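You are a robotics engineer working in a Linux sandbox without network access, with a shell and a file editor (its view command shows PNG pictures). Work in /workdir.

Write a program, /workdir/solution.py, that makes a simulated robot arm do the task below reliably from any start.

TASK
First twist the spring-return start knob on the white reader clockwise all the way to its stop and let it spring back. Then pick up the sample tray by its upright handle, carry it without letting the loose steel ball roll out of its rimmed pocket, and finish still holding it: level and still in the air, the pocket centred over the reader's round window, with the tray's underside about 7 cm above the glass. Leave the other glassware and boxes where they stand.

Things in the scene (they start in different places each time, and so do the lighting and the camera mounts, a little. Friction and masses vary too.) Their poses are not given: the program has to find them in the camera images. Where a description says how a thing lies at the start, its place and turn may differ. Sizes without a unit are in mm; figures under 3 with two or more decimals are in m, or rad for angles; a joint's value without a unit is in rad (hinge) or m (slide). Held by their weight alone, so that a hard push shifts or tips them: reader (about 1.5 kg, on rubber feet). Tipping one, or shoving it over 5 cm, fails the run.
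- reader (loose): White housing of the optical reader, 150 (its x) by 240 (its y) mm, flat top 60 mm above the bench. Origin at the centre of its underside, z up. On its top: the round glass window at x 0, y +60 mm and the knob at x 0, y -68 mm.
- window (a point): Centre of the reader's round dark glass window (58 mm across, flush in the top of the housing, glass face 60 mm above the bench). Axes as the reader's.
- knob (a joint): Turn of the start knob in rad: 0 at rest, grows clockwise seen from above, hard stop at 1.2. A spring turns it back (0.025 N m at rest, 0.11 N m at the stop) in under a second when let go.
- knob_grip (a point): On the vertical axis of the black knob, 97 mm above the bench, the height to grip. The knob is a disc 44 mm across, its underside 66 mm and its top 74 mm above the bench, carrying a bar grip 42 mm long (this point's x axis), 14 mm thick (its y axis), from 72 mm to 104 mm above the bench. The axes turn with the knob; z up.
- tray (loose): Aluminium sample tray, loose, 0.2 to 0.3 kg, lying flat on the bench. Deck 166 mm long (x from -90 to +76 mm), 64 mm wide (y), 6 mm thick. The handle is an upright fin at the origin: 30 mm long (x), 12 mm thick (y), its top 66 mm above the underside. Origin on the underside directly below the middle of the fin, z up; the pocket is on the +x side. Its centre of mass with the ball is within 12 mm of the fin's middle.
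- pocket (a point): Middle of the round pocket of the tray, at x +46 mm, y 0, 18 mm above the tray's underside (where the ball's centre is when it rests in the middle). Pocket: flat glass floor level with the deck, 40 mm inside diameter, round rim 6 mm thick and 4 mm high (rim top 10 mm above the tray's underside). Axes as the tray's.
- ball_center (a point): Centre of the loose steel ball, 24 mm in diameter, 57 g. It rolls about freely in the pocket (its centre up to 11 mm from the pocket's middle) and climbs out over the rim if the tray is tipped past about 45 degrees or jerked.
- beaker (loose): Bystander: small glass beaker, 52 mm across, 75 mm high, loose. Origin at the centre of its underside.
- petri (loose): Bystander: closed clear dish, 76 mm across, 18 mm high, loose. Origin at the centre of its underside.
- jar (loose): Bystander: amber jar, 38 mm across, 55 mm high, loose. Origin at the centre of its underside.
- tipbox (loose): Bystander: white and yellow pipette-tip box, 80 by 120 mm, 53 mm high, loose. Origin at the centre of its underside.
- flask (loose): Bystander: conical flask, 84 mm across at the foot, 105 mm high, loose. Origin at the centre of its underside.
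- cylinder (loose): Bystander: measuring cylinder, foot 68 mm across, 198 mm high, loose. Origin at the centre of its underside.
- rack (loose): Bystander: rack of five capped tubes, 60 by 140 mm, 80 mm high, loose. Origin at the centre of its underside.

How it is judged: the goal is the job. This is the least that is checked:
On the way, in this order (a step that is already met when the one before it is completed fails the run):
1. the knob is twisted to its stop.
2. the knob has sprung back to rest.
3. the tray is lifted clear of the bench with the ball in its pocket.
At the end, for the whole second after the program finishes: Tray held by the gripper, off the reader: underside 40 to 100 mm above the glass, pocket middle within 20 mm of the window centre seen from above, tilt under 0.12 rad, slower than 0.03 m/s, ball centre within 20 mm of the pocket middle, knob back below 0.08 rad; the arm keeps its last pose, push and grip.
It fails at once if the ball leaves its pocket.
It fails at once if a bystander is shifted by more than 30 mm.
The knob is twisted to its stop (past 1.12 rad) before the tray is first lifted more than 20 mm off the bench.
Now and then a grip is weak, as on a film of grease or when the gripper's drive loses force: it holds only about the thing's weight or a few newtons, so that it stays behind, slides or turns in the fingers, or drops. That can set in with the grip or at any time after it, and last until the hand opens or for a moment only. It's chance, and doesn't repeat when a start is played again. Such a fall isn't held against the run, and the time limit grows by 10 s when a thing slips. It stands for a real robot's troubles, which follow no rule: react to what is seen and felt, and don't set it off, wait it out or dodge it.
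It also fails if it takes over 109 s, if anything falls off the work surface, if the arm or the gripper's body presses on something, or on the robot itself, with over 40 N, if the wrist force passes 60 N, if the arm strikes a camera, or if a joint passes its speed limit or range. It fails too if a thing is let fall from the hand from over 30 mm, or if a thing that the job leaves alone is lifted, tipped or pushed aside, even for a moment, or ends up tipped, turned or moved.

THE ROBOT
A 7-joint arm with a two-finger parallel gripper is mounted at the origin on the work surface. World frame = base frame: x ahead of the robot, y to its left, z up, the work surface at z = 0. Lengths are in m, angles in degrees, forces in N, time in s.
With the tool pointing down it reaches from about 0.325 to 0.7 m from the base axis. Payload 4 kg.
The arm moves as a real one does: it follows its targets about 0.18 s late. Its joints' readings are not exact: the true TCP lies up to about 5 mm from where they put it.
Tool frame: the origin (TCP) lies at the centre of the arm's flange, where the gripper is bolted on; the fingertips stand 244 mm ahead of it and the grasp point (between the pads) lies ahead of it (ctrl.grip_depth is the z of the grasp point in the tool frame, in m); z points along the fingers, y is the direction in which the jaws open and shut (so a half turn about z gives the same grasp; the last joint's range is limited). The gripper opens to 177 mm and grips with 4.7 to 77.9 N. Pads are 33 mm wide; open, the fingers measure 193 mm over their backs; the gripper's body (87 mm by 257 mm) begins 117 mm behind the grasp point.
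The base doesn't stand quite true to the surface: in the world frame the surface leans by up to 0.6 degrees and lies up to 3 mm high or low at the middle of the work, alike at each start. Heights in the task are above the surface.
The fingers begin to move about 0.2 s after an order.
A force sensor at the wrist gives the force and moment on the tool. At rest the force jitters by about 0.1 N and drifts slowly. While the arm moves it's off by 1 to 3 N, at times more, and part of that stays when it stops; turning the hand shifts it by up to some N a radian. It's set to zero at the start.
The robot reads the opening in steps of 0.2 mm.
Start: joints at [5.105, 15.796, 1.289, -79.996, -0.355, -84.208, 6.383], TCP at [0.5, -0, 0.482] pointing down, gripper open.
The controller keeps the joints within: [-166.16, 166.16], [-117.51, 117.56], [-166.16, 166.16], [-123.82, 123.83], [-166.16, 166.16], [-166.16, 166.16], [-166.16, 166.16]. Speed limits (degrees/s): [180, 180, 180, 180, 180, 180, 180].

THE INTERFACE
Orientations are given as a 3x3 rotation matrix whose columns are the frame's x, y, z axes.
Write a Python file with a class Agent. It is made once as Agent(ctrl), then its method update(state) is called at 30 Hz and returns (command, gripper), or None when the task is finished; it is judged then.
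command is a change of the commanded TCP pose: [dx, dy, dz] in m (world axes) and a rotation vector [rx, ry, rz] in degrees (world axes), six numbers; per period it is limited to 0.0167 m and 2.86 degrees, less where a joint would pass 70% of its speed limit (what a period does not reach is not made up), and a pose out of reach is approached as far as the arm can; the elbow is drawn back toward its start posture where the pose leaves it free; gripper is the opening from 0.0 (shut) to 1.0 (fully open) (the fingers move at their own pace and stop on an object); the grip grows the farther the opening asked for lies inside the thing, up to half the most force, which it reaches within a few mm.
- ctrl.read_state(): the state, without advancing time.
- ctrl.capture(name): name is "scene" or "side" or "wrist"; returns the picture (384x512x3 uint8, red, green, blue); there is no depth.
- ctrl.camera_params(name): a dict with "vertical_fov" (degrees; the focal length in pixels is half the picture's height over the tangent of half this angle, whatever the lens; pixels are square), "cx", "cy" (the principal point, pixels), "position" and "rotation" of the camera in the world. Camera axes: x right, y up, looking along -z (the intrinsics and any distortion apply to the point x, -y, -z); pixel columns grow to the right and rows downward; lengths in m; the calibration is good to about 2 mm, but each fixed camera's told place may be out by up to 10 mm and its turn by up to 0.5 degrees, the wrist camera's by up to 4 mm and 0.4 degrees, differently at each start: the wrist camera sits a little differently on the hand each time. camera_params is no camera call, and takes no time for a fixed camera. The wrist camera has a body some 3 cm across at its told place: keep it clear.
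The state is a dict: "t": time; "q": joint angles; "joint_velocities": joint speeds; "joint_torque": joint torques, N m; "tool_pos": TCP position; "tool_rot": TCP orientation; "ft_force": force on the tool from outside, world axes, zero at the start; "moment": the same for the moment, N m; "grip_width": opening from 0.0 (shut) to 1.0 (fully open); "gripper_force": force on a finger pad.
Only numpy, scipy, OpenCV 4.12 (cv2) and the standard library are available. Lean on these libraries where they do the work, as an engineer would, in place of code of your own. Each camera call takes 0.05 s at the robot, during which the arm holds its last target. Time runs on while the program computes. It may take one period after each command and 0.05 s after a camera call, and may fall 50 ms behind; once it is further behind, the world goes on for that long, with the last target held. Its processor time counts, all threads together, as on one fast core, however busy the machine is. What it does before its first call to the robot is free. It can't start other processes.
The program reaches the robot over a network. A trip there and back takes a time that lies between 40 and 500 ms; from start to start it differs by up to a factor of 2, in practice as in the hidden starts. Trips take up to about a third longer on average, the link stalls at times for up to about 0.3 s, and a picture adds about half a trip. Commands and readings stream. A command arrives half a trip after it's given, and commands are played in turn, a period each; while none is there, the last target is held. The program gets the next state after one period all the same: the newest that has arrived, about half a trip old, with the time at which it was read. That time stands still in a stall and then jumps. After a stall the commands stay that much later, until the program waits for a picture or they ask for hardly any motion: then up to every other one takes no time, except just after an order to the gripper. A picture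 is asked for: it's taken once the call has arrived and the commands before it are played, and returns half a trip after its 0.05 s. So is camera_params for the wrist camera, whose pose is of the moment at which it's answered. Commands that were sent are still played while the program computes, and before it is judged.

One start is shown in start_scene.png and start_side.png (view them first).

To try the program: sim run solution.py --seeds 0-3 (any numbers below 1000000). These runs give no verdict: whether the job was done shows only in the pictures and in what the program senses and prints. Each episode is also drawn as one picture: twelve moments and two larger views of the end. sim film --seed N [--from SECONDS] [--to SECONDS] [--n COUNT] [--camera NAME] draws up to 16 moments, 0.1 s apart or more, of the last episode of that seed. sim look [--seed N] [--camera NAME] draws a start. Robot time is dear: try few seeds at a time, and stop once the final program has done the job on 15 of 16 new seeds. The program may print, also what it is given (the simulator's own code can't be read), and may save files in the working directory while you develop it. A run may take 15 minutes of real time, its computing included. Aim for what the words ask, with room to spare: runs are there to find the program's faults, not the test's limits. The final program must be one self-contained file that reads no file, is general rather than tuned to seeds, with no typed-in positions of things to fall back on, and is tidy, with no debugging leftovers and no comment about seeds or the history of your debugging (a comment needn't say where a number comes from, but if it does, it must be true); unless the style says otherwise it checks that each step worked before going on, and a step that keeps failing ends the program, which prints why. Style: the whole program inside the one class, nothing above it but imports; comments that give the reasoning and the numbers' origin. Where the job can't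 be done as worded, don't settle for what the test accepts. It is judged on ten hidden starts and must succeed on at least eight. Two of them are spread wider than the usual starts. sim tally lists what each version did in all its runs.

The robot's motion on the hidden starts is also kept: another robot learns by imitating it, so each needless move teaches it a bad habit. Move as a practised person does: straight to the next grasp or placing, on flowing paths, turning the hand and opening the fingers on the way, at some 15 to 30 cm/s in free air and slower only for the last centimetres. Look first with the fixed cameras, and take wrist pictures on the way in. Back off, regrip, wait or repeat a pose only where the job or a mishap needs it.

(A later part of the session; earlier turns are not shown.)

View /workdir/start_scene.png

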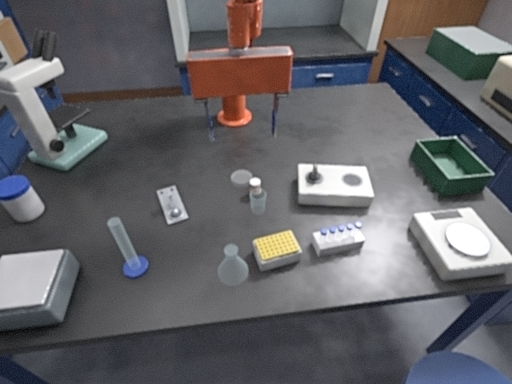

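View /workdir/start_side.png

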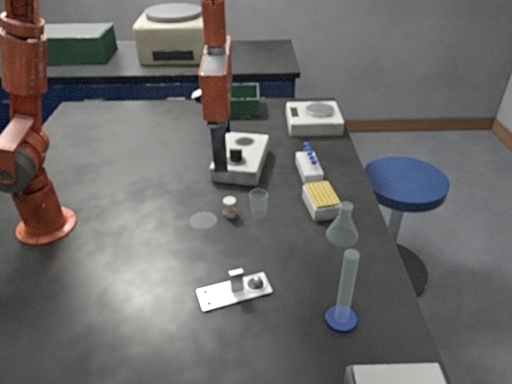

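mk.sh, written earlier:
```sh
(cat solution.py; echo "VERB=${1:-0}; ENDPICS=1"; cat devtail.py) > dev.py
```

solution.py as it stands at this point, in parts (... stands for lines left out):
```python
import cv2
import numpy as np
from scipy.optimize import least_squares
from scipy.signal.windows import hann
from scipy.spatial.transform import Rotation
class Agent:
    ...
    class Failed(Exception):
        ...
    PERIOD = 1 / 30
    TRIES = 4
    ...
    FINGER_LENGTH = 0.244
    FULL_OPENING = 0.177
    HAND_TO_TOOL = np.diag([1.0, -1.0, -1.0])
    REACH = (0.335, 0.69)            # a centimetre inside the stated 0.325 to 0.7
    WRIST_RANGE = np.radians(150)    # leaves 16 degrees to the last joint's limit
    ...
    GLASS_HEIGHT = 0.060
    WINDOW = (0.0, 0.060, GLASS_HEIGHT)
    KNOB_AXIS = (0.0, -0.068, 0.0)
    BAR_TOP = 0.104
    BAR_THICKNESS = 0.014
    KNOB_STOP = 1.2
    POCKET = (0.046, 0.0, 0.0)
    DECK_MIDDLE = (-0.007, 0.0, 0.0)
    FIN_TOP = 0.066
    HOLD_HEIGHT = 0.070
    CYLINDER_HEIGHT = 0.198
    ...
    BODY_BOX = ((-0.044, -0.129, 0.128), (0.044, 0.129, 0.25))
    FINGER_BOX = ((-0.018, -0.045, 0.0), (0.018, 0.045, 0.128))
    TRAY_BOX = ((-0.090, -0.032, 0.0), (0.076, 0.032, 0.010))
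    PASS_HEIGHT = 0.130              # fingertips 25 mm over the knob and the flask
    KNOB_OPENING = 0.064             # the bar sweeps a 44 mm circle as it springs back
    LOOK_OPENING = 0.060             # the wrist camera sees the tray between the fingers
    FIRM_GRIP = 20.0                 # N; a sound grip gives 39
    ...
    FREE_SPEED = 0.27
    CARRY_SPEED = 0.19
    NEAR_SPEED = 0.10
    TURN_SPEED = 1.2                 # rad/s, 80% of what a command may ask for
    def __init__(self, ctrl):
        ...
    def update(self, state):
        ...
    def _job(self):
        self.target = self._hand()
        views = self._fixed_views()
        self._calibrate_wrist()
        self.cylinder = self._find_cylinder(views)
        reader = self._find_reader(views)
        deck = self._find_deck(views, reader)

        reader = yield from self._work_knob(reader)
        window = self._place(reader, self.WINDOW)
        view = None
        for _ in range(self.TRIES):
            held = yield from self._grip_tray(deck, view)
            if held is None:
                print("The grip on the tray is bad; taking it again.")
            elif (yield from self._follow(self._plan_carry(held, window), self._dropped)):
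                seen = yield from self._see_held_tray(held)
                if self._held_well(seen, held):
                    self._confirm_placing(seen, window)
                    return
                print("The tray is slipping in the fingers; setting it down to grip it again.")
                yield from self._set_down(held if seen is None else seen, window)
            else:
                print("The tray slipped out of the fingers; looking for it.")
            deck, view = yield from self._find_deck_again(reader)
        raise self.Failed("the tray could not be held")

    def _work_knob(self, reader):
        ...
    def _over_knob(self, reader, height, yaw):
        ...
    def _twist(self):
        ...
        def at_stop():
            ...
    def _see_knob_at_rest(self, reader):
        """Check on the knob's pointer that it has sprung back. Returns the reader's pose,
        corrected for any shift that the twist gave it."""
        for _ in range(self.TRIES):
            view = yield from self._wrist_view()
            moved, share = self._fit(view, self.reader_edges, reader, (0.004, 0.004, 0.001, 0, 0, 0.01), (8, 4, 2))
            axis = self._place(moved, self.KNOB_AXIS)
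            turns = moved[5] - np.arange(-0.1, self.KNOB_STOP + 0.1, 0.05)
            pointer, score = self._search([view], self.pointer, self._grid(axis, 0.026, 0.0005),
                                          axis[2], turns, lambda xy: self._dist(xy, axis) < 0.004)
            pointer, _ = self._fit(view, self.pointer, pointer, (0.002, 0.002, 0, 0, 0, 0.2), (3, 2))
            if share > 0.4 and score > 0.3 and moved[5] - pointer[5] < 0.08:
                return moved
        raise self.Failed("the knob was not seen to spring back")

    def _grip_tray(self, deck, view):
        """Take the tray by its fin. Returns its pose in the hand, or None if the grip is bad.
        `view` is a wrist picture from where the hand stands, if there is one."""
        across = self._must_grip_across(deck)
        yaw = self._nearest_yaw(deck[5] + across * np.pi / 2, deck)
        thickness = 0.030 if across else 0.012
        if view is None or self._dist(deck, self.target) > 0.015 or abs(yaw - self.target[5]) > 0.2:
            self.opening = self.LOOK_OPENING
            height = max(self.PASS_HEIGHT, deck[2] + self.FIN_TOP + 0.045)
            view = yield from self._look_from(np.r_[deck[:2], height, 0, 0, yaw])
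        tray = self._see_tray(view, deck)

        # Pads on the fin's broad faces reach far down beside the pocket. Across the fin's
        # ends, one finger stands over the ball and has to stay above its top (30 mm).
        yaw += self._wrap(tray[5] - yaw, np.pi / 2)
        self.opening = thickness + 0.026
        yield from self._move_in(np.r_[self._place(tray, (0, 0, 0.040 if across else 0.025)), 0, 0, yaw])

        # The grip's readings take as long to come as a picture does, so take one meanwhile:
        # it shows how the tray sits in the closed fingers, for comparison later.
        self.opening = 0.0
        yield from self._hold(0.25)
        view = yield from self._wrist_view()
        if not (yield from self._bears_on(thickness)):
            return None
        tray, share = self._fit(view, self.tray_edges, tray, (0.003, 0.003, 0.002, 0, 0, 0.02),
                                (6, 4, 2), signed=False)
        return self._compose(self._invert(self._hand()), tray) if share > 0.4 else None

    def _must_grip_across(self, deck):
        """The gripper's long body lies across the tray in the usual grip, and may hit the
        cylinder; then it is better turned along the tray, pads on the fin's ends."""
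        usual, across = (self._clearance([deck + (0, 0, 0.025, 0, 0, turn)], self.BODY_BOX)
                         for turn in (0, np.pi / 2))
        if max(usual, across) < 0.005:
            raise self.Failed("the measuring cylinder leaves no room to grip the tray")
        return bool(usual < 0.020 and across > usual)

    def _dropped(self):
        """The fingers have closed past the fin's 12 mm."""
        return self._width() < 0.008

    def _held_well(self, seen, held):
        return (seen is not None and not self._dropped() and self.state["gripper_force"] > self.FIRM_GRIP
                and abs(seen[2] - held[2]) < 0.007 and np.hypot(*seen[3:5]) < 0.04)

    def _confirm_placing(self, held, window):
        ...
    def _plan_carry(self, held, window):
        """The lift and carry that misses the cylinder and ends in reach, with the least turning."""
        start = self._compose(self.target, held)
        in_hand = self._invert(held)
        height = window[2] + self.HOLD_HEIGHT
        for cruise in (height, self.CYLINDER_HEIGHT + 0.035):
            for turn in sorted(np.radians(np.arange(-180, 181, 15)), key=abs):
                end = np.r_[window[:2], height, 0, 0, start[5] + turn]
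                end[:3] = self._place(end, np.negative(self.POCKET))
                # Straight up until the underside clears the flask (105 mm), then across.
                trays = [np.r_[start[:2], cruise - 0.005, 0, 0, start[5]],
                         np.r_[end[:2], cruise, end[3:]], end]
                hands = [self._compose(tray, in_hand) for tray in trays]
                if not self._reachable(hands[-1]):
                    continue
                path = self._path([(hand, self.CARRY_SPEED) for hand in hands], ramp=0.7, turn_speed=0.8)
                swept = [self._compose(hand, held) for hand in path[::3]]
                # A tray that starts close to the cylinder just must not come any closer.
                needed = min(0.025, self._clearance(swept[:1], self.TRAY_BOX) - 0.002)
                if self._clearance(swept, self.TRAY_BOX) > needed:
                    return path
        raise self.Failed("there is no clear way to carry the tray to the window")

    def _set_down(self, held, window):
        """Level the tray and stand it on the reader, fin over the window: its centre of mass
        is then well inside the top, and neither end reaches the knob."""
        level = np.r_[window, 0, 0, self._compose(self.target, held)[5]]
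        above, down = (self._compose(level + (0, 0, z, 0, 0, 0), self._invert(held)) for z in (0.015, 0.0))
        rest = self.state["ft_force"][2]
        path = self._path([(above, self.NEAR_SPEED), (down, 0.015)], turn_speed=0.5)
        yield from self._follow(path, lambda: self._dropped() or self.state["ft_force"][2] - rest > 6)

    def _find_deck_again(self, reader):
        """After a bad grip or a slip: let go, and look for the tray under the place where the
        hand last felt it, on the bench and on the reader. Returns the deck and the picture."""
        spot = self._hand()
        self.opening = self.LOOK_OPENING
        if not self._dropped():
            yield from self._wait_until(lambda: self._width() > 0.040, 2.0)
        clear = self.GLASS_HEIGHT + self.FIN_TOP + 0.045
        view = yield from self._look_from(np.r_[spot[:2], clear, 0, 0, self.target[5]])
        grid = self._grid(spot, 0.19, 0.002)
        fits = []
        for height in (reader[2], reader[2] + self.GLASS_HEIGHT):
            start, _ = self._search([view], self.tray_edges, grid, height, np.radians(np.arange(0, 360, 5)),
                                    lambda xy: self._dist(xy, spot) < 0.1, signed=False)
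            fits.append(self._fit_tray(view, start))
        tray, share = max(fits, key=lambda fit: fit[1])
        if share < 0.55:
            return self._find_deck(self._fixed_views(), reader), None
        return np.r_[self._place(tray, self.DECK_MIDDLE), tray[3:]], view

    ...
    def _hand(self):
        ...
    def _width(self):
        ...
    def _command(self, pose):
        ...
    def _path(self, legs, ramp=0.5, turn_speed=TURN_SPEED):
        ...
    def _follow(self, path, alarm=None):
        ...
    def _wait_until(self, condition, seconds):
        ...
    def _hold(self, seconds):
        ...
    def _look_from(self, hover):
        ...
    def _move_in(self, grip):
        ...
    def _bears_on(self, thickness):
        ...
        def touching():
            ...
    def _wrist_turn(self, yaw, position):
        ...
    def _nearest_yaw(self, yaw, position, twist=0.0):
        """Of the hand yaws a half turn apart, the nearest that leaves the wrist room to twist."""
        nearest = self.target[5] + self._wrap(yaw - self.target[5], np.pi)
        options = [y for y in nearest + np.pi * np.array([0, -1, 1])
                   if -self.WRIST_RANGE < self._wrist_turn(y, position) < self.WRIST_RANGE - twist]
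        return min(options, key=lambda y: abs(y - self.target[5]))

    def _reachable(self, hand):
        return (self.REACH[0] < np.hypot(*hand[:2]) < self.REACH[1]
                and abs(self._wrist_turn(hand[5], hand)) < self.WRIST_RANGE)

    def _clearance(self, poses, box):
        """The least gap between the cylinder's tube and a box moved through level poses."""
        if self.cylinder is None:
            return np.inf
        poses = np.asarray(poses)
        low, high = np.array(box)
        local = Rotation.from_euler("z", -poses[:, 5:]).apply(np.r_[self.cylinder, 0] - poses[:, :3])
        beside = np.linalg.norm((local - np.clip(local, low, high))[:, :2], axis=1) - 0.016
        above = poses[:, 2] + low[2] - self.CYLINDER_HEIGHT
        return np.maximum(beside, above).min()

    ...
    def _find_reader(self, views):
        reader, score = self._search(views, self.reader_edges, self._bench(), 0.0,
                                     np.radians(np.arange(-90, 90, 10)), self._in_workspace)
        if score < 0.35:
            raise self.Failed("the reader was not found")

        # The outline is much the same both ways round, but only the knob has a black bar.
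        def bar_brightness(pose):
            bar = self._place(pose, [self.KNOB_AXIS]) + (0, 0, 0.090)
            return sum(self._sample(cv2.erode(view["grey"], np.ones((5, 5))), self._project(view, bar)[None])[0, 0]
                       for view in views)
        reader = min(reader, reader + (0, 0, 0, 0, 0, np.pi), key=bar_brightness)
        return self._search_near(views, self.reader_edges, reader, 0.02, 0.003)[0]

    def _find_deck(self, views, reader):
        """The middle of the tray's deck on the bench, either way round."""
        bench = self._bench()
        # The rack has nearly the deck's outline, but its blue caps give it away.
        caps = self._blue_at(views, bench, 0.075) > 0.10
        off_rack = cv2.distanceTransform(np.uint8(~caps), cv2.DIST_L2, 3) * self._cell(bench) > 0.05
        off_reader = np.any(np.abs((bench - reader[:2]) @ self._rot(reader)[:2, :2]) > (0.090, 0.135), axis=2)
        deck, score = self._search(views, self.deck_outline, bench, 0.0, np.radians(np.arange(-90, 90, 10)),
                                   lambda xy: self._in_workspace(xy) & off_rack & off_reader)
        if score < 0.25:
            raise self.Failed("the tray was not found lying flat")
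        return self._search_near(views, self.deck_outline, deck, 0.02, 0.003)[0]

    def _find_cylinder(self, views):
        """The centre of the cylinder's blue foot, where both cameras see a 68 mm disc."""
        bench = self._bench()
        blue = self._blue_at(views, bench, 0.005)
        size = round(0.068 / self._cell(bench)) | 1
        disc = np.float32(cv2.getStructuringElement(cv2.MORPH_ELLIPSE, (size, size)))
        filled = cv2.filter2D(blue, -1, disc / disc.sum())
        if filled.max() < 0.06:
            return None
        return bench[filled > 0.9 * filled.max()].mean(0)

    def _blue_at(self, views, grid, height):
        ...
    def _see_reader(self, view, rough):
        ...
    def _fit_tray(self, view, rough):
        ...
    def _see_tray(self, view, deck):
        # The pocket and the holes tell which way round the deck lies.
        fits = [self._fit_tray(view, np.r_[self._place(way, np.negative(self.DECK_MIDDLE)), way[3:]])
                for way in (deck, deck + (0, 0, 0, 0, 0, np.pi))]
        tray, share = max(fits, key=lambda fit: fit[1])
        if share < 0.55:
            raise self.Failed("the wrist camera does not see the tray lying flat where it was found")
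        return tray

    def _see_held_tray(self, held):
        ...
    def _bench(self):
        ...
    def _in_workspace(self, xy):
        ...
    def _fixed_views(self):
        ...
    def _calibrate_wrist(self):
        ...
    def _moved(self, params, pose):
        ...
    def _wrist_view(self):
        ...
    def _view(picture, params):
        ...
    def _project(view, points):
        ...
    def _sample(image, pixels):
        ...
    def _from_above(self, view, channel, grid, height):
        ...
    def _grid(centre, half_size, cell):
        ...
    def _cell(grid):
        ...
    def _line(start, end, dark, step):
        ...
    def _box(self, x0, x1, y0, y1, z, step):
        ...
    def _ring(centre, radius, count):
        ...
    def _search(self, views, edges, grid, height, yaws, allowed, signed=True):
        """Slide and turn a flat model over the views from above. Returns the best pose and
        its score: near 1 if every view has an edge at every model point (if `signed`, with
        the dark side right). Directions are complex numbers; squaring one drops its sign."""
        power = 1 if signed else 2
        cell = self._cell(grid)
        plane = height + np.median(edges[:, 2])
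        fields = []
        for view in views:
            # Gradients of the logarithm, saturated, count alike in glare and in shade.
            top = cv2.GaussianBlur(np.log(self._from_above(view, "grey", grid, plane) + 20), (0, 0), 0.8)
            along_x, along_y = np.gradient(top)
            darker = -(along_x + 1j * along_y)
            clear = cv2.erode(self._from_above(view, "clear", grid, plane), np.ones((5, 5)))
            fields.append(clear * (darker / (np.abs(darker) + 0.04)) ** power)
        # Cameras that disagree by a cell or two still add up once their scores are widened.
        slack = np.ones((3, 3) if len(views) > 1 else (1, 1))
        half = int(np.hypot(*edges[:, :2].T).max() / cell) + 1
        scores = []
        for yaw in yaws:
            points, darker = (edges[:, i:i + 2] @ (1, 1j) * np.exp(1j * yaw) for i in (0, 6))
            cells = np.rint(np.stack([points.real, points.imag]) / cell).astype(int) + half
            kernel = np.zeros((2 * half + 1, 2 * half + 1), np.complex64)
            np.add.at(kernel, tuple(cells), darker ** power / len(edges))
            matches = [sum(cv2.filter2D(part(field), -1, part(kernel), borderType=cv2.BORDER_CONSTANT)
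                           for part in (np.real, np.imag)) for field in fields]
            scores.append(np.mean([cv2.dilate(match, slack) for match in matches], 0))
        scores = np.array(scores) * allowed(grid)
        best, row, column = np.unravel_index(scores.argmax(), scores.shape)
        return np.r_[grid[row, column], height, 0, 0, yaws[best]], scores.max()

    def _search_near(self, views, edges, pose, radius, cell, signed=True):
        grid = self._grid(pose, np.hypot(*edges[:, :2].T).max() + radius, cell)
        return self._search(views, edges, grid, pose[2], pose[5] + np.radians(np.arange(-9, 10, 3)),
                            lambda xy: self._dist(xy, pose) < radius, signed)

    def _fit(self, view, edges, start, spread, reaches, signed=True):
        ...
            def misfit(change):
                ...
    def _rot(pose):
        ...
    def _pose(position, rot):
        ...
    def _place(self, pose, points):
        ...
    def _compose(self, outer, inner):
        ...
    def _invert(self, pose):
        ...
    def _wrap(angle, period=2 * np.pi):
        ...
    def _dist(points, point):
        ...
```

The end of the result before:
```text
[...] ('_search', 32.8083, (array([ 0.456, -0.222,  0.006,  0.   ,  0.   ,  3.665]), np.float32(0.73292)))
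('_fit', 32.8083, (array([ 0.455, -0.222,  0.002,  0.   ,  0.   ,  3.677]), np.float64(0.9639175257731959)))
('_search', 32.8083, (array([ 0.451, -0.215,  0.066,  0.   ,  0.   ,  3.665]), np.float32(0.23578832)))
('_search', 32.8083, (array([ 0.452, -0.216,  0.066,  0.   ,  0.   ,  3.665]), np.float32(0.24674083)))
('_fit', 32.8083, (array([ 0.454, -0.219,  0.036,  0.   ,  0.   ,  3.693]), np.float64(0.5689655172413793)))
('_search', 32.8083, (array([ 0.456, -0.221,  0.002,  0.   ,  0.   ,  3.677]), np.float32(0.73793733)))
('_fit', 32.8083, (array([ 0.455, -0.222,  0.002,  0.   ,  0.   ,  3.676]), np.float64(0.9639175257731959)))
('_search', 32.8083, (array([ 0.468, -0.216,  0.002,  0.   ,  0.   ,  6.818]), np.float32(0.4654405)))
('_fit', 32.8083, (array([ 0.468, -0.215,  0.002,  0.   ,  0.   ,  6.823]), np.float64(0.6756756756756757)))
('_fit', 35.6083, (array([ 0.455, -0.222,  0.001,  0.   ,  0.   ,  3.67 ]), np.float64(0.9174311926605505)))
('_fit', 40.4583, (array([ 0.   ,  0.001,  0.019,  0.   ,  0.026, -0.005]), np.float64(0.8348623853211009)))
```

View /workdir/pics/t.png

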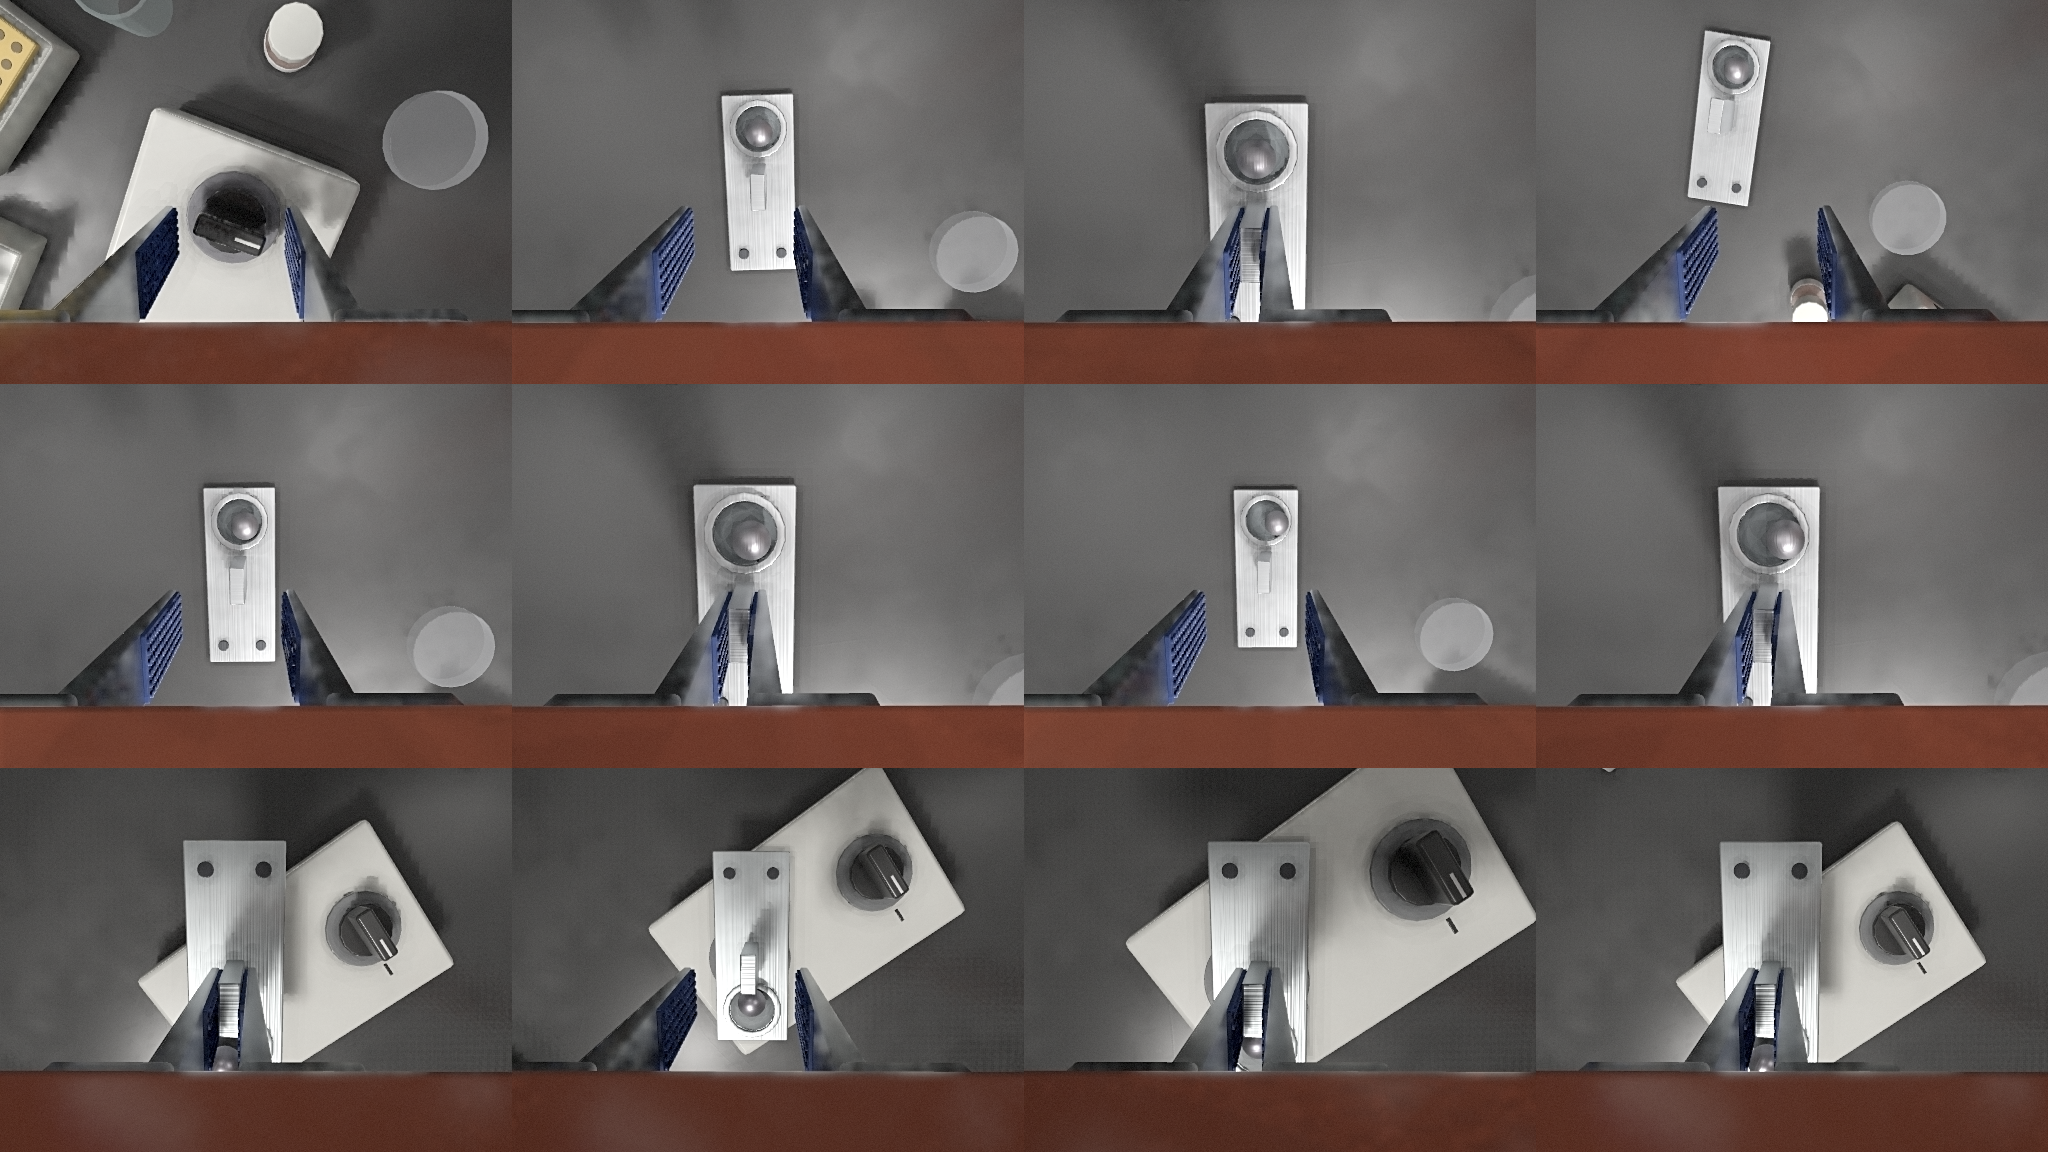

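```bash
cd /workdir; python3 - <<'E'
s=open('solution.py').read()
def between(a,b,new):
    global s
    i=s.index(a); j=s.index(b,i); s=s[:i]+new+s[j:]
def rep(a,b):
    global s
    assert s.count(a)==1,(a,s.count(a)); s=s.replace(a,b)
between('            if held is None:\n','            deck, view = yield from self._find_deck_again','''            if held is not None and (yield from self._present_tray(held, window)):
                return
''')
between("        self.opening = thickness + 0.026","    def _must_grip_across",'''        spread = thickness + 0.026
        self.opening = spread
        yield from self._move_in(np.r_[self._place(tray, (0, 0, 0.040 if across else 0.025)), 0, 0, yaw])

        for _ in range(2):
            # The grip's readings take as long to come as a picture does, so take one
            # meanwhile: it shows how the tray sits in the fingers, for comparison later.
            self.opening = 0.0
            yield from self._hold(0.25)
            view = yield from self._wrist_view()
            gripped, share = self._fit(view, self.tray_edges, tray, (0.003, 0.003, 0.002, 0, 0, 0.02),
                                       (6, 4, 2), signed=False)
            if (yield from self._bears_on(thickness)) and share > 0.4:
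                return self._compose(self._invert(self._hand()), gripped)
            print("The grip on the tray is bad; taking it again.")
            self.opening = spread
            yield from self._wait_until(lambda: self._width() > spread - 0.005, 2.0)
        return None

''')
rep('''    def _dropped(self):''','''    def _present_tray(self, held, window):
        """Carry the tray over the window; True once it is seen to be held well there.
        Otherwise the tray has been lost or set down."""
        home = self._compose(self.target, held)

        def alarm():
            # A grip that weakens early is not carried on over the glassware.
            near_home = self._dist(self.target, home) < self._dist(self.target, window)
            return self._dropped() or (near_home and self.state["gripper_force"] < self.FIRM_GRIP)

        for _ in range(self.TRIES):
            arrived = yield from self._follow(self._plan_carry(held, window), alarm)
            seen = None if self._dropped() else (yield from self._see_held_tray(held))
            if self._dropped() or (seen is None and self.state["gripper_force"] < 1):
                print("The tray slipped out of the fingers; looking for it.")
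                return False
            if not self._held_well(seen, held):
                break
            if arrived:
                self._confirm_placing(seen, window)
                return True

        # With its fin over the window, the tray's centre of mass is well inside the reader's
        # top and neither end reaches the knob.
        print("The tray is slipping in the fingers; setting it down to grip it again.")
        place = np.r_[window, 0, 0, self._compose(self.target, held)[5]] if arrived else home
        yield from self._set_down(held if seen is None else seen, place)
        return False

    def _dropped(self):''')
rep('''(seen is not None and not self._dropped() and self.state["gripper_force"] > self.FIRM_GRIP
''','''(seen is not None and self.state["gripper_force"] > self.FIRM_GRIP
''')
rep("np.hypot(*seen[3:5]) < 0.04","np.hypot(*seen[3:5]) < 0.05")
between('    def _set_down','    def _find_deck_again','''    def _set_down(self, held, place):
        """Level the tray over a place and lower it, slowly at the last, until it stands there."""
        height = max(self._compose(self.target, held)[2] - place[2], 0.012)
        legs = [(self._compose(place + (0, 0, z, 0, 0, 0), self._invert(held)), speed)
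                for z, speed in ((height, self.CARRY_SPEED), (0.012, 0.15), (0.0, 0.02))]
        rest = self.state["ft_force"][2]
        yield from self._follow(self._path(legs, turn_speed=0.8),
                                lambda: self._dropped() or self.state["ft_force"][2] - rest > 8)

''')
open('solution.py','w').write(s)
E
sh mk.sh 0
cat dev.py - > fa.py <<'E'
Dev=Agent
class Agent(Dev):
    n=0; weak=False; grips=0
    def update(s,st):
        names=s.log[-1][3] if s.log else []
        if '_present_tray' in names: s.n+=1
        if s.n==30: s.weak=True
        if '_find_deck_again' in names: s.weak=False
        if '_grip_tray' in names and s.opening==0 and s.grips==0: s.grips=1
        if s.grips==1 and s.opening>0: s.grips=2
        if s.weak or s.grips==1: st=dict(st,gripper_force=min(st['gripper_force'],7.))
        return Dev.update(s,st)
E
sim run fa.py --seeds 12
```

```text
seed 12: ran (28.37 s, 1.22 s of it while the program computed)
  peaks (forces smoothed over 0.04 s; joint_speed as a share of its limit): {'wrist_N': 16.14, 'joint_speed': 0.47}
  printed:
    0.00 _find_cylinder [ 0.6864 -0.2825] 
    0.00 _find_reader [ 0.6105  0.1375  0.      0.      0.     -0.2269] 
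    0.00 _find_deck [ 0.5523 -0.1767  0.      0.      0.      0.    ] 
    3.12 _see_reader [ 0.6096  0.1365  0.0059  0.      0.     -0.2254] 
    7.97 _must_grip_across False 
    10.48 _see_tray [ 0.5604 -0.1697  0.0006  0.      0.      0.0303] 
    13.50 _held_well True (array([-0.    ,  0.0004, -0.0229,  0.0001, -0.0018, -0.0009]), array([-0.    ,  0.0003, -0.023 ,  0.0001, -0.0018, -0.0002]))
    14.37 _held_well True (array([-0.    ,  0.0003, -0.0229,  0.0001, -0.0012, -0.0001]), array([-0.    ,  0.0003, -0.023 ,  0.0001, -0.0018, -0.0002]))
    15.22 _held_well True (array([-0.    ,  0.0003, -0.0229,  0.0001, -0.0016, -0.0003]), array([-0.    ,  0.0003, -0.023 ,  0.0001, -0.0018, -0.0002]))
    16.10 _held_well True (array([ 0.    ,  0.0003, -0.023 ,  0.0001, -0.0022, -0.0001]), array([-0.    ,  0.0003, -0.023 ,  0.0001, -0.0018, -0.0002]))
    The tray is slipping in the fingers; setting it down to grip it again.
    19.43 _must_grip_across False 
    19.43 _see_tray [ 0.5594 -0.1702  0.0036  0.      0.      0.0257] 
    26.32 _held_well True (array([ 0.0003,  0.0003, -0.0274,  0.0011, -0.0068, -0.0025]), array([-0.0002,  0.0003, -0.0278,  0.0011,  0.002 , -0.0026]))
    Done: pocket 1 mm off the window's centre, underside 71 mm above it.
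    saved 6 t 25.9417
seed 12 drawn, picture: /workdir/pics/film_24_12.png
1 run
```

```bash
cd /workdir; python3 - <<'E'
s=open('solution.py').read()
def rep(a,b):
    global s
    assert s.count(a)==1,(a,s.count(a)); s=s.replace(a,b)
rep('''        tray = self._see_tray(view, deck)
''','''        tray = self._see_tray(view, deck)
        if tray is None:
            print("The wrist camera does not see the tray where it was expected; looking again.")
            return None
''')
rep('''        if share < 0.55:
            raise self.Failed("the wrist camera does not see the tray lying flat where it was found")
        return tray
''','''        return tray if share > 0.55 else None
''')
rep('''            return self._find_deck(self._fixed_views(), reader), None''','''            return self._find_deck(self._fixed_views(), reader, empty_spot=spot), None''')
rep('''def _find_deck(self, views, reader):''','''def _find_deck(self, views, reader, empty_spot=None):''')
rep('''        deck, score = self._search(views, self.deck_outline, bench, 0.0, np.radians(np.arange(-90, 90, 10)),
                                   lambda xy: self._in_workspace(xy) & off_rack & off_reader)
''','''        allowed = self._in_workspace(bench) & off_rack & off_reader
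        if empty_spot is not None:
            allowed &= self._dist(bench, empty_spot) > 0.04
        deck, score = self._search(views, self.deck_outline, bench, 0.0, np.radians(np.arange(-90, 90, 10)), allowed)
''')
rep('''        reader, score = self._search(views, self.reader_edges, self._bench(), 0.0,
                                     np.radians(np.arange(-90, 90, 10)), self._in_workspace)''','''        bench = self._bench()
        reader, score = self._search(views, self.reader_edges, bench, 0.0,
                                     np.radians(np.arange(-90, 90, 10)), self._in_workspace(bench))''')
rep('''            pointer, score = self._search([view], self.pointer, self._grid(axis, 0.026, 0.0005),
                                          axis[2], turns, lambda xy: self._dist(xy, axis) < 0.004)''','''            grid = self._grid(axis, 0.026, 0.0005)
            pointer, score = self._search([view], self.pointer, grid, axis[2], turns, self._dist(grid, axis) < 0.004)''')
rep("lambda xy: self._dist(xy, spot)","self._dist(grid, spot)")
rep("lambda xy: self._dist(xy, pose)","self._dist(grid, pose)")
rep("allowed(grid)","allowed")
rep("usual < 0.020","usual < 0.030")
rep('''if not self._reachable(hands[-1]):''','''if not (self.REACH[0] < np.hypot(*hands[-1][:2]) < farthest
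                        and abs(self._wrist_turn(hands[-1][5], hands[-1])) < self.WRIST_RANGE):''')
rep('''        height = window[2] + self.HOLD_HEIGHT
''','''        height = window[2] + self.HOLD_HEIGHT
        # A window at the very edge of the reach is served with the pocket pointing outward.
        farthest = max(self.REACH[1], np.hypot(*window[:2]) - 0.040)
''')
i=s.index("    def _reachable"); j=s.index("    def _clearance"); s=s[:i]+s[j:]
open('solution.py','w').write(s)
E
sed -n 1,400p solution.py
```

```text
import cv2
import numpy as np
from scipy.optimize import least_squares
from scipy.signal.windows import hann
from scipy.spatial.transform import Rotation


class Agent:
    """Twists the reader's knob, then holds the sample tray over the reader's window.

    The fixed cameras place things to about a centimetre; one wrist picture on the way
    in to each grasp places them to about a millimetre. The job is a generator that
    yields one command per period.

    A pose is [x, y, z, roll, pitch, yaw] in m and rad. The hand's frame has its origin
    midway between the fingertips, x along the tool's x and z up the fingers, so that
    roll = pitch = 0 points straight down.
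    """

    class Failed(Exception):
        """A step went wrong for good; the message says why."""

    PERIOD = 1 / 30
    TRIES = 4

    # The robot, from its description.
    FINGER_LENGTH = 0.244
    FULL_OPENING = 0.177
    HAND_TO_TOOL = np.diag([1.0, -1.0, -1.0])
    REACH = (0.335, 0.69)            # a centimetre inside the stated 0.325 to 0.7
    WRIST_RANGE = np.radians(150)    # leaves 16 degrees to the last joint's limit

    # The things, from the task's description.
    GLASS_HEIGHT = 0.060
    WINDOW = (0.0, 0.060, GLASS_HEIGHT)
    KNOB_AXIS = (0.0, -0.068, 0.0)
    BAR_TOP = 0.104
    BAR_THICKNESS = 0.014
    KNOB_STOP = 1.2
    POCKET = (0.046, 0.0, 0.0)
    DECK_MIDDLE = (-0.007, 0.0, 0.0)
    FIN_TOP = 0.066
    HOLD_HEIGHT = 0.070
    CYLINDER_HEIGHT = 0.198

    # Boxes (low corner, high corner) that must miss the measuring cylinder, the only
    # bystander tall enough to meet the gripper's body or the carried tray.
    BODY_BOX = ((-0.044, -0.129, 0.128), (0.044, 0.129, 0.25))
    FINGER_BOX = ((-0.018, -0.045, 0.0), (0.018, 0.045, 0.128))
    TRAY_BOX = ((-0.090, -0.032, 0.0), (0.076, 0.032, 0.010))

    PASS_HEIGHT = 0.130              # fingertips 25 mm over the knob and the flask
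    KNOB_OPENING = 0.064             # the bar sweeps a 44 mm circle as it springs back
    LOOK_OPENING = 0.060             # the wrist camera sees the tray between the fingers
    FIRM_GRIP = 20.0                 # N; a sound grip gives 39

    # Speeds in m/s. The ball needs about 0.3 m/s against its rim to hop it (4 mm step,
    # 12 mm radius), so even a dead stop from the carrying speed leaves it in.
    FREE_SPEED = 0.27
    CARRY_SPEED = 0.19
    NEAR_SPEED = 0.10
    TURN_SPEED = 1.2                 # rad/s, 80% of what a command may ask for

    def __init__(self, ctrl):
        self.ctrl = ctrl
        self.state = None
        self.target = None           # the hand pose commanded so far
        self.opening = self.FULL_OPENING
        self.mount = None            # the wrist camera's parameters in the hand's frame
        self.cylinder = None
        self.job = self._job()

        # Edge models. Measured in wrist pictures: the rings round the window and the knob,
        # the height of the housing's rounded edge, the knob's pointer and the tray's holes.
        self.reader_edges = np.vstack([self._box(-0.075, 0.075, -0.120, 0.120, 0.054, 0.006),
                                       self._ring(self.WINDOW, 0.036, 48),
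                                       self._ring((0, -0.068, self.GLASS_HEIGHT), 0.032, 48)])
        self.pointer = self._box(-0.018, -0.002, -0.0012, 0.0012, self.BAR_TOP, 0.0005)
        self.deck_outline = self._box(-0.083, 0.083, -0.032, 0.032, 0.005, 0.004)
        self.tray_edges = np.vstack([self._box(-0.090, 0.076, -0.032, 0.032, 0.006, 0.004),
                                     self._ring((0.046, 0, 0.008), 0.020, 40),
                                     self._ring((-0.073, 0.018, 0.006), 0.005, 20),
                                     self._ring((-0.073, -0.018, 0.006), 0.005, 20)])

    def update(self, state):
        self.state = state
        try:
            return next(self.job, None)
        except self.Failed as reason:
            print(f"Giving up: {reason}.")
            return None

    # ------------------------------------------------------------------ the job

    def _job(self):
        self.target = self._hand()
        views = self._fixed_views()
        self._calibrate_wrist()
        self.cylinder = self._find_cylinder(views)
        reader = self._find_reader(views)
        deck = self._find_deck(views, reader)

        reader = yield from self._work_knob(reader)
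        window = self._place(reader, self.WINDOW)
        view = None
        for _ in range(self.TRIES):
            held = yield from self._grip_tray(deck, view)
            if held is not None and (yield from self._present_tray(held, window)):
                return
            deck, view = yield from self._find_deck_again(reader)
        raise self.Failed("the tray could not be held")

    def _work_knob(self, reader):
        """Twist the knob to its stop and see it spring back. Returns the reader's refined pose."""
        yaw = self._nearest_yaw(reader[5], self._place(reader, self.KNOB_AXIS), self.KNOB_STOP)
        self.opening = self.KNOB_OPENING
        view = yield from self._look_from(self._over_knob(reader, self.BAR_TOP + 0.045, yaw))
        reader = self._see_reader(view, reader)

        for _ in range(self.TRIES):
            # Fingertips at 85 mm put the grasp point at the stated 97 mm.
            yaw += self._wrap(reader[5] - yaw, np.pi)
            yield from self._move_in(self._over_knob(reader, 0.085, yaw))
            twisted = yield from self._twist()
            # The bar swings back between the opening fingers, which need 0.5 s to clear it.
            self.opening = self.KNOB_OPENING
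            yield from self._hold(0.5)
            reader = yield from self._see_knob_at_rest(reader)
            if twisted:
                return reader
            print("The knob's stop was not felt; gripping it again.")
        raise self.Failed("the knob could not be twisted to its stop")

    def _over_knob(self, reader, height, yaw):
        return np.r_[self._place(reader, self.KNOB_AXIS) + (0, 0, height), 0, 0, yaw]

    def _twist(self):
        """Grip the bar and turn it clockwise; True if it came up against the hard stop."""
        self.opening = 0.0
        if not (yield from self._bears_on(self.BAR_THICKNESS)):
            return False
        start, snug, rest = self._hand()[5], self._width(), self.state["moment"][2]

        def at_stop():
            # The spring alone gives 0.11 N m at most. A bar that pries the 33 mm wide
            # pads apart lags behind the hand.
            turned = start - self._hand()[5] - (self._width() - snug) / 0.033
            return turned > self.KNOB_STOP - 0.06 and self.state["moment"][2] - rest > 0.2

        # The readings come too late to stop on, so aim just past the stop, by an angle
        # that the wrist and the pads take up without turning the reader on its feet.
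        for turn in (self.KNOB_STOP + 0.025, 0.03):
            end = self.target - (0, 0, 0, 0, 0, turn)
            yield from self._follow(self._path([(end, self.NEAR_SPEED)], turn_speed=1.0))
            if (yield from self._wait_until(at_stop, 1.0)):
                return True
        return False

    def _see_knob_at_rest(self, reader):
        """Check on the knob's pointer that it has sprung back. Returns the reader's pose,
        corrected for any shift that the twist gave it."""
        for _ in range(self.TRIES):
            view = yield from self._wrist_view()
            moved, share = self._fit(view, self.reader_edges, reader, (0.004, 0.004, 0.001, 0, 0, 0.01), (8, 4, 2))
            axis = self._place(moved, self.KNOB_AXIS)
            turns = moved[5] - np.arange(-0.1, self.KNOB_STOP + 0.1, 0.05)
            grid = self._grid(axis, 0.026, 0.0005)
            pointer, score = self._search([view], self.pointer, grid, axis[2], turns, self._dist(grid, axis) < 0.004)
            pointer, _ = self._fit(view, self.pointer, pointer, (0.002, 0.002, 0, 0, 0, 0.2), (3, 2))
            if share > 0.4 and score > 0.3 and moved[5] - pointer[5] < 0.08:
                return moved
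        raise self.Failed("the knob was not seen to spring back")

    def _grip_tray(self, deck, view):
        """Take the tray by its fin. Returns its pose in the hand, or None if the grip is bad.
        `view` is a wrist picture from where the hand stands, if there is one."""
        across = self._must_grip_across(deck)
        yaw = self._nearest_yaw(deck[5] + across * np.pi / 2, deck)
        thickness = 0.030 if across else 0.012
        if view is None or self._dist(deck, self.target) > 0.015 or abs(yaw - self.target[5]) > 0.2:
            self.opening = self.LOOK_OPENING
            height = max(self.PASS_HEIGHT, deck[2] + self.FIN_TOP + 0.045)
            view = yield from self._look_from(np.r_[deck[:2], height, 0, 0, yaw])
        tray = self._see_tray(view, deck)
        if tray is None:
            print("The wrist camera does not see the tray where it was expected; looking again.")
            return None

        # Pads on the fin's broad faces reach far down beside the pocket. Across the fin's
        # ends, one finger stands over the ball and has to stay above its top (30 mm).
        yaw += self._wrap(tray[5] - yaw, np.pi / 2)
        spread = thickness + 0.026
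        self.opening = spread
        yield from self._move_in(np.r_[self._place(tray, (0, 0, 0.040 if across else 0.025)), 0, 0, yaw])

        for _ in range(2):
            # The grip's readings take as long to come as a picture does, so take one
            # meanwhile: it shows how the tray sits in the fingers, for comparison later.
            self.opening = 0.0
            yield from self._hold(0.25)
            view = yield from self._wrist_view()
            gripped, share = self._fit(view, self.tray_edges, tray, (0.003, 0.003, 0.002, 0, 0, 0.02),
                                       (6, 4, 2), signed=False)
            if (yield from self._bears_on(thickness)) and share > 0.4:
                return self._compose(self._invert(self._hand()), gripped)
            print("The grip on the tray is bad; taking it again.")
            self.opening = spread
            yield from self._wait_until(lambda: self._width() > spread - 0.005, 2.0)
        return None

    def _must_grip_across(self, deck):
        """The gripper's long body lies across the tray in the usual grip, and may hit the
        cylinder; then it is better turned along the tray, pads on the fin's ends."""
        usual, across = (self._clearance([deck + (0, 0, 0.025, 0, 0, turn)], self.BODY_BOX)
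                         for turn in (0, np.pi / 2))
        if max(usual, across) < 0.005:
            raise self.Failed("the measuring cylinder leaves no room to grip the tray")
        return bool(usual < 0.030 and across > usual)

    def _present_tray(self, held, window):
        """Carry the tray over the window; True once it is seen to be held well there.
        Otherwise the tray has been lost or set down."""
        home = self._compose(self.target, held)

        def alarm():
            # A grip that weakens early is not carried on over the glassware.
            near_home = self._dist(self.target, home) < self._dist(self.target, window)
            return self._dropped() or (near_home and self.state["gripper_force"] < self.FIRM_GRIP)

        for _ in range(self.TRIES):
            arrived = yield from self._follow(self._plan_carry(held, window), alarm)
            seen = None if self._dropped() else (yield from self._see_held_tray(held))
            if self._dropped() or (seen is None and self.state["gripper_force"] < 1):
                print("The tray slipped out of the fingers; looking for it.")
                return False
            if not self._held_well(seen, held):
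                break
            if arrived:
                self._confirm_placing(seen, window)
                return True

        # With its fin over the window, the tray's centre of mass is well inside the reader's
        # top and neither end reaches the knob.
        print("The tray is slipping in the fingers; setting it down to grip it again.")
        place = np.r_[window, 0, 0, self._compose(self.target, held)[5]] if arrived else home
        yield from self._set_down(held if seen is None else seen, place)
        return False

    def _dropped(self):
        """The fingers have closed past the fin's 12 mm."""
        return self._width() < 0.008

    def _held_well(self, seen, held):
        return (seen is not None and self.state["gripper_force"] > self.FIRM_GRIP
                and abs(seen[2] - held[2]) < 0.007 and np.hypot(*seen[3:5]) < 0.05)

    def _confirm_placing(self, held, window):
        tray = self._compose(self._hand(), held)
        offset = self._dist(self._place(tray, self.POCKET), window)
        report = f"pocket {offset * 1e3:.0f} mm off the window's centre, underside {(tray[2] - window[2]) * 1e3:.0f} mm above it"
        if offset > 0.012 or abs(tray[2] - window[2] - self.HOLD_HEIGHT) > 0.015:
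            raise self.Failed(f"the arm did not reach the holding pose ({report})")
        print(f"Done: {report}.")

    def _plan_carry(self, held, window):
        """The lift and carry that misses the cylinder and ends in reach, with the least turning."""
        start = self._compose(self.target, held)
        in_hand = self._invert(held)
        height = window[2] + self.HOLD_HEIGHT
        # A window at the very edge of the reach is served with the pocket pointing outward.
        farthest = max(self.REACH[1], np.hypot(*window[:2]) - 0.040)
        for cruise in (height, self.CYLINDER_HEIGHT + 0.035):
            for turn in sorted(np.radians(np.arange(-180, 181, 15)), key=abs):
                end = np.r_[window[:2], height, 0, 0, start[5] + turn]
                end[:3] = self._place(end, np.negative(self.POCKET))
                # Straight up until the underside clears the flask (105 mm), then across.
                trays = [np.r_[start[:2], cruise - 0.005, 0, 0, start[5]],
                         np.r_[end[:2], cruise, end[3:]], end]
                hands = [self._compose(tray, in_hand) for tray in trays]
                if not (self.REACH[0] < np.hypot(*hands[-1][:2]) < farthest
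                        and abs(self._wrist_turn(hands[-1][5], hands[-1])) < self.WRIST_RANGE):
                    continue
                path = self._path([(hand, self.CARRY_SPEED) for hand in hands], ramp=0.7, turn_speed=0.8)
                swept = [self._compose(hand, held) for hand in path[::3]]
                # A tray that starts close to the cylinder just must not come any closer.
                needed = min(0.025, self._clearance(swept[:1], self.TRAY_BOX) - 0.002)
                if self._clearance(swept, self.TRAY_BOX) > needed:
                    return path
        raise self.Failed("there is no clear way to carry the tray to the window")

    def _set_down(self, held, place):
        """Level the tray over a place and lower it, slowly at the last, until it stands there."""
        height = max(self._compose(self.target, held)[2] - place[2], 0.012)
        legs = [(self._compose(place + (0, 0, z, 0, 0, 0), self._invert(held)), speed)
                for z, speed in ((height, self.CARRY_SPEED), (0.012, 0.15), (0.0, 0.02))]
        rest = self.state["ft_force"][2]
        yield from self._follow(self._path(legs, turn_speed=0.8),
                                lambda: self._dropped() or self.state["ft_force"][2] - rest > 8)

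    def _find_deck_again(self, reader):
        """After a bad grip or a slip: let go, and look for the tray under the place where the
        hand last felt it, on the bench and on the reader. Returns the deck and the picture."""
        spot = self._hand()
        self.opening = self.LOOK_OPENING
        if not self._dropped():
            yield from self._wait_until(lambda: self._width() > 0.040, 2.0)
        clear = self.GLASS_HEIGHT + self.FIN_TOP + 0.045
        view = yield from self._look_from(np.r_[spot[:2], clear, 0, 0, self.target[5]])
        grid = self._grid(spot, 0.19, 0.002)
        fits = []
        for height in (reader[2], reader[2] + self.GLASS_HEIGHT):
            start, _ = self._search([view], self.tray_edges, grid, height, np.radians(np.arange(0, 360, 5)),
                                    self._dist(grid, spot) < 0.1, signed=False)
            fits.append(self._fit_tray(view, start))
        tray, share = max(fits, key=lambda fit: fit[1])
        if share < 0.55:
            return self._find_deck(self._fixed_views(), reader, empty_spot=spot), None
        return np.r_[self._place(tray, self.DECK_MIDDLE), tray[3:]], view

    # ------------------------------------------------------------------ motion

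    def _hand(self):
        """The hand's measured pose."""
        rot = np.asarray(self.state["tool_rot"]) @ self.HAND_TO_TOOL
        pose = self._pose(self.state["tool_pos"] - rot[:, 2] * self.FINGER_LENGTH, rot)
        if self.target is not None:
            pose[5] = self.target[5] + self._wrap(pose[5] - self.target[5])
        return pose

    def _width(self):
        return self.state["grip_width"] * self.FULL_OPENING

    def _command(self, pose):
        """The command that takes the commanded hand pose on to `pose`."""
        flange = (0, 0, self.FINGER_LENGTH)
        shift = self._place(pose, flange) - self._place(self.target, flange)
        turn = Rotation.from_matrix(self._rot(pose) @ self._rot(self.target).T)
        self.target = pose
        return np.r_[shift, turn.as_rotvec(degrees=True)], self.opening / self.FULL_OPENING

    def _path(self, legs, ramp=0.5, turn_speed=TURN_SPEED):
        """Poses, one per period, through (pose, speed) legs. Smoothing the straight legs
        over `ramp` seconds rounds the corners and eases the start and the stop."""
        poses = [self.target]
        for pose, speed in legs:
            change = pose - poses[-1]
            time = max(np.linalg.norm(change[:3]) / speed, np.linalg.norm(change[3:]) / turn_speed)
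            poses.extend(np.linspace(poses[-1], pose, int(np.ceil(time / self.PERIOD)) + 1)[1:])
        window = hann(round(ramp / self.PERIOD) + 2)[1:-1]
        padded = np.pad(poses, ((len(window) - 2, len(window) - 1), (0, 0)), mode="edge")
        return np.stack([np.convolve(axis, window / window.sum(), "valid") for axis in padded.T], 1)

    def _follow(self, path, alarm=None):
        """Play a path. If `alarm` goes off, brake along it and return False."""
        for i, pose in enumerate(path):
            if alarm is not None and alarm():
                step = pose - path[max(i - 1, 0)]
                for share in np.linspace(1, 0, 8):
                    yield self._command(self.target + share * step)
                return False
            yield self._command(pose)
        return True

    def _wait_until(self, condition, seconds):
        for _ in range(round(seconds / self.PERIOD)):
            if condition():
                return True
            yield self._command(self.target)
        return condition()

    def _hold(self, seconds):
        yield from self._wait_until(lambda: False, seconds)

    def _look_from(self, hover):
        """Travel to a pose above a thing and take a wrist picture. The way leads up out of
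        the last grasp and straight across, or over the cylinder if that is in the way."""
        for cruise in (hover[2], self.CYLINDER_HEIGHT + 0.035):
            legs = [hover]
            if cruise > hover[2]:
                legs.insert(0, np.r_[hover[:2], cruise, hover[3:]])
            if cruise > self.target[2]:
                legs.insert(0, np.r_[self.target[:2], cruise, self.target[3:]])
            path = self._path([(leg, self.FREE_SPEED) for leg in legs])
            if self._clearance(path, self.FINGER_BOX) > 0.015:
                break
        yield from self._follow(path)
        view = yield from self._wrist_view()
        # Commands are only changes of pose; the arm is still here, so count on from where it is.
        self.target = self._hand()
        return view

    def _move_in(self, grip):
        """Come down round a grip, lined up with it before the fingertips pass its top."""
        lined_up = np.r_[grip[:2], min(self.target[2], grip[2] + 0.05), grip[3:]]
        rest = self.state["ft_force"][2]
        path = self._path([(lined_up, 0.18), (grip, self.NEAR_SPEED)], ramp=0.4)
        if not (yield from self._follow(path, lambda: self.state["ft_force"][2] - rest > 15)):
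            yield from self._follow(self._path([(lined_up, self.NEAR_SPEED)]))
            raise self.Failed("the fingers met something on the way down")
```

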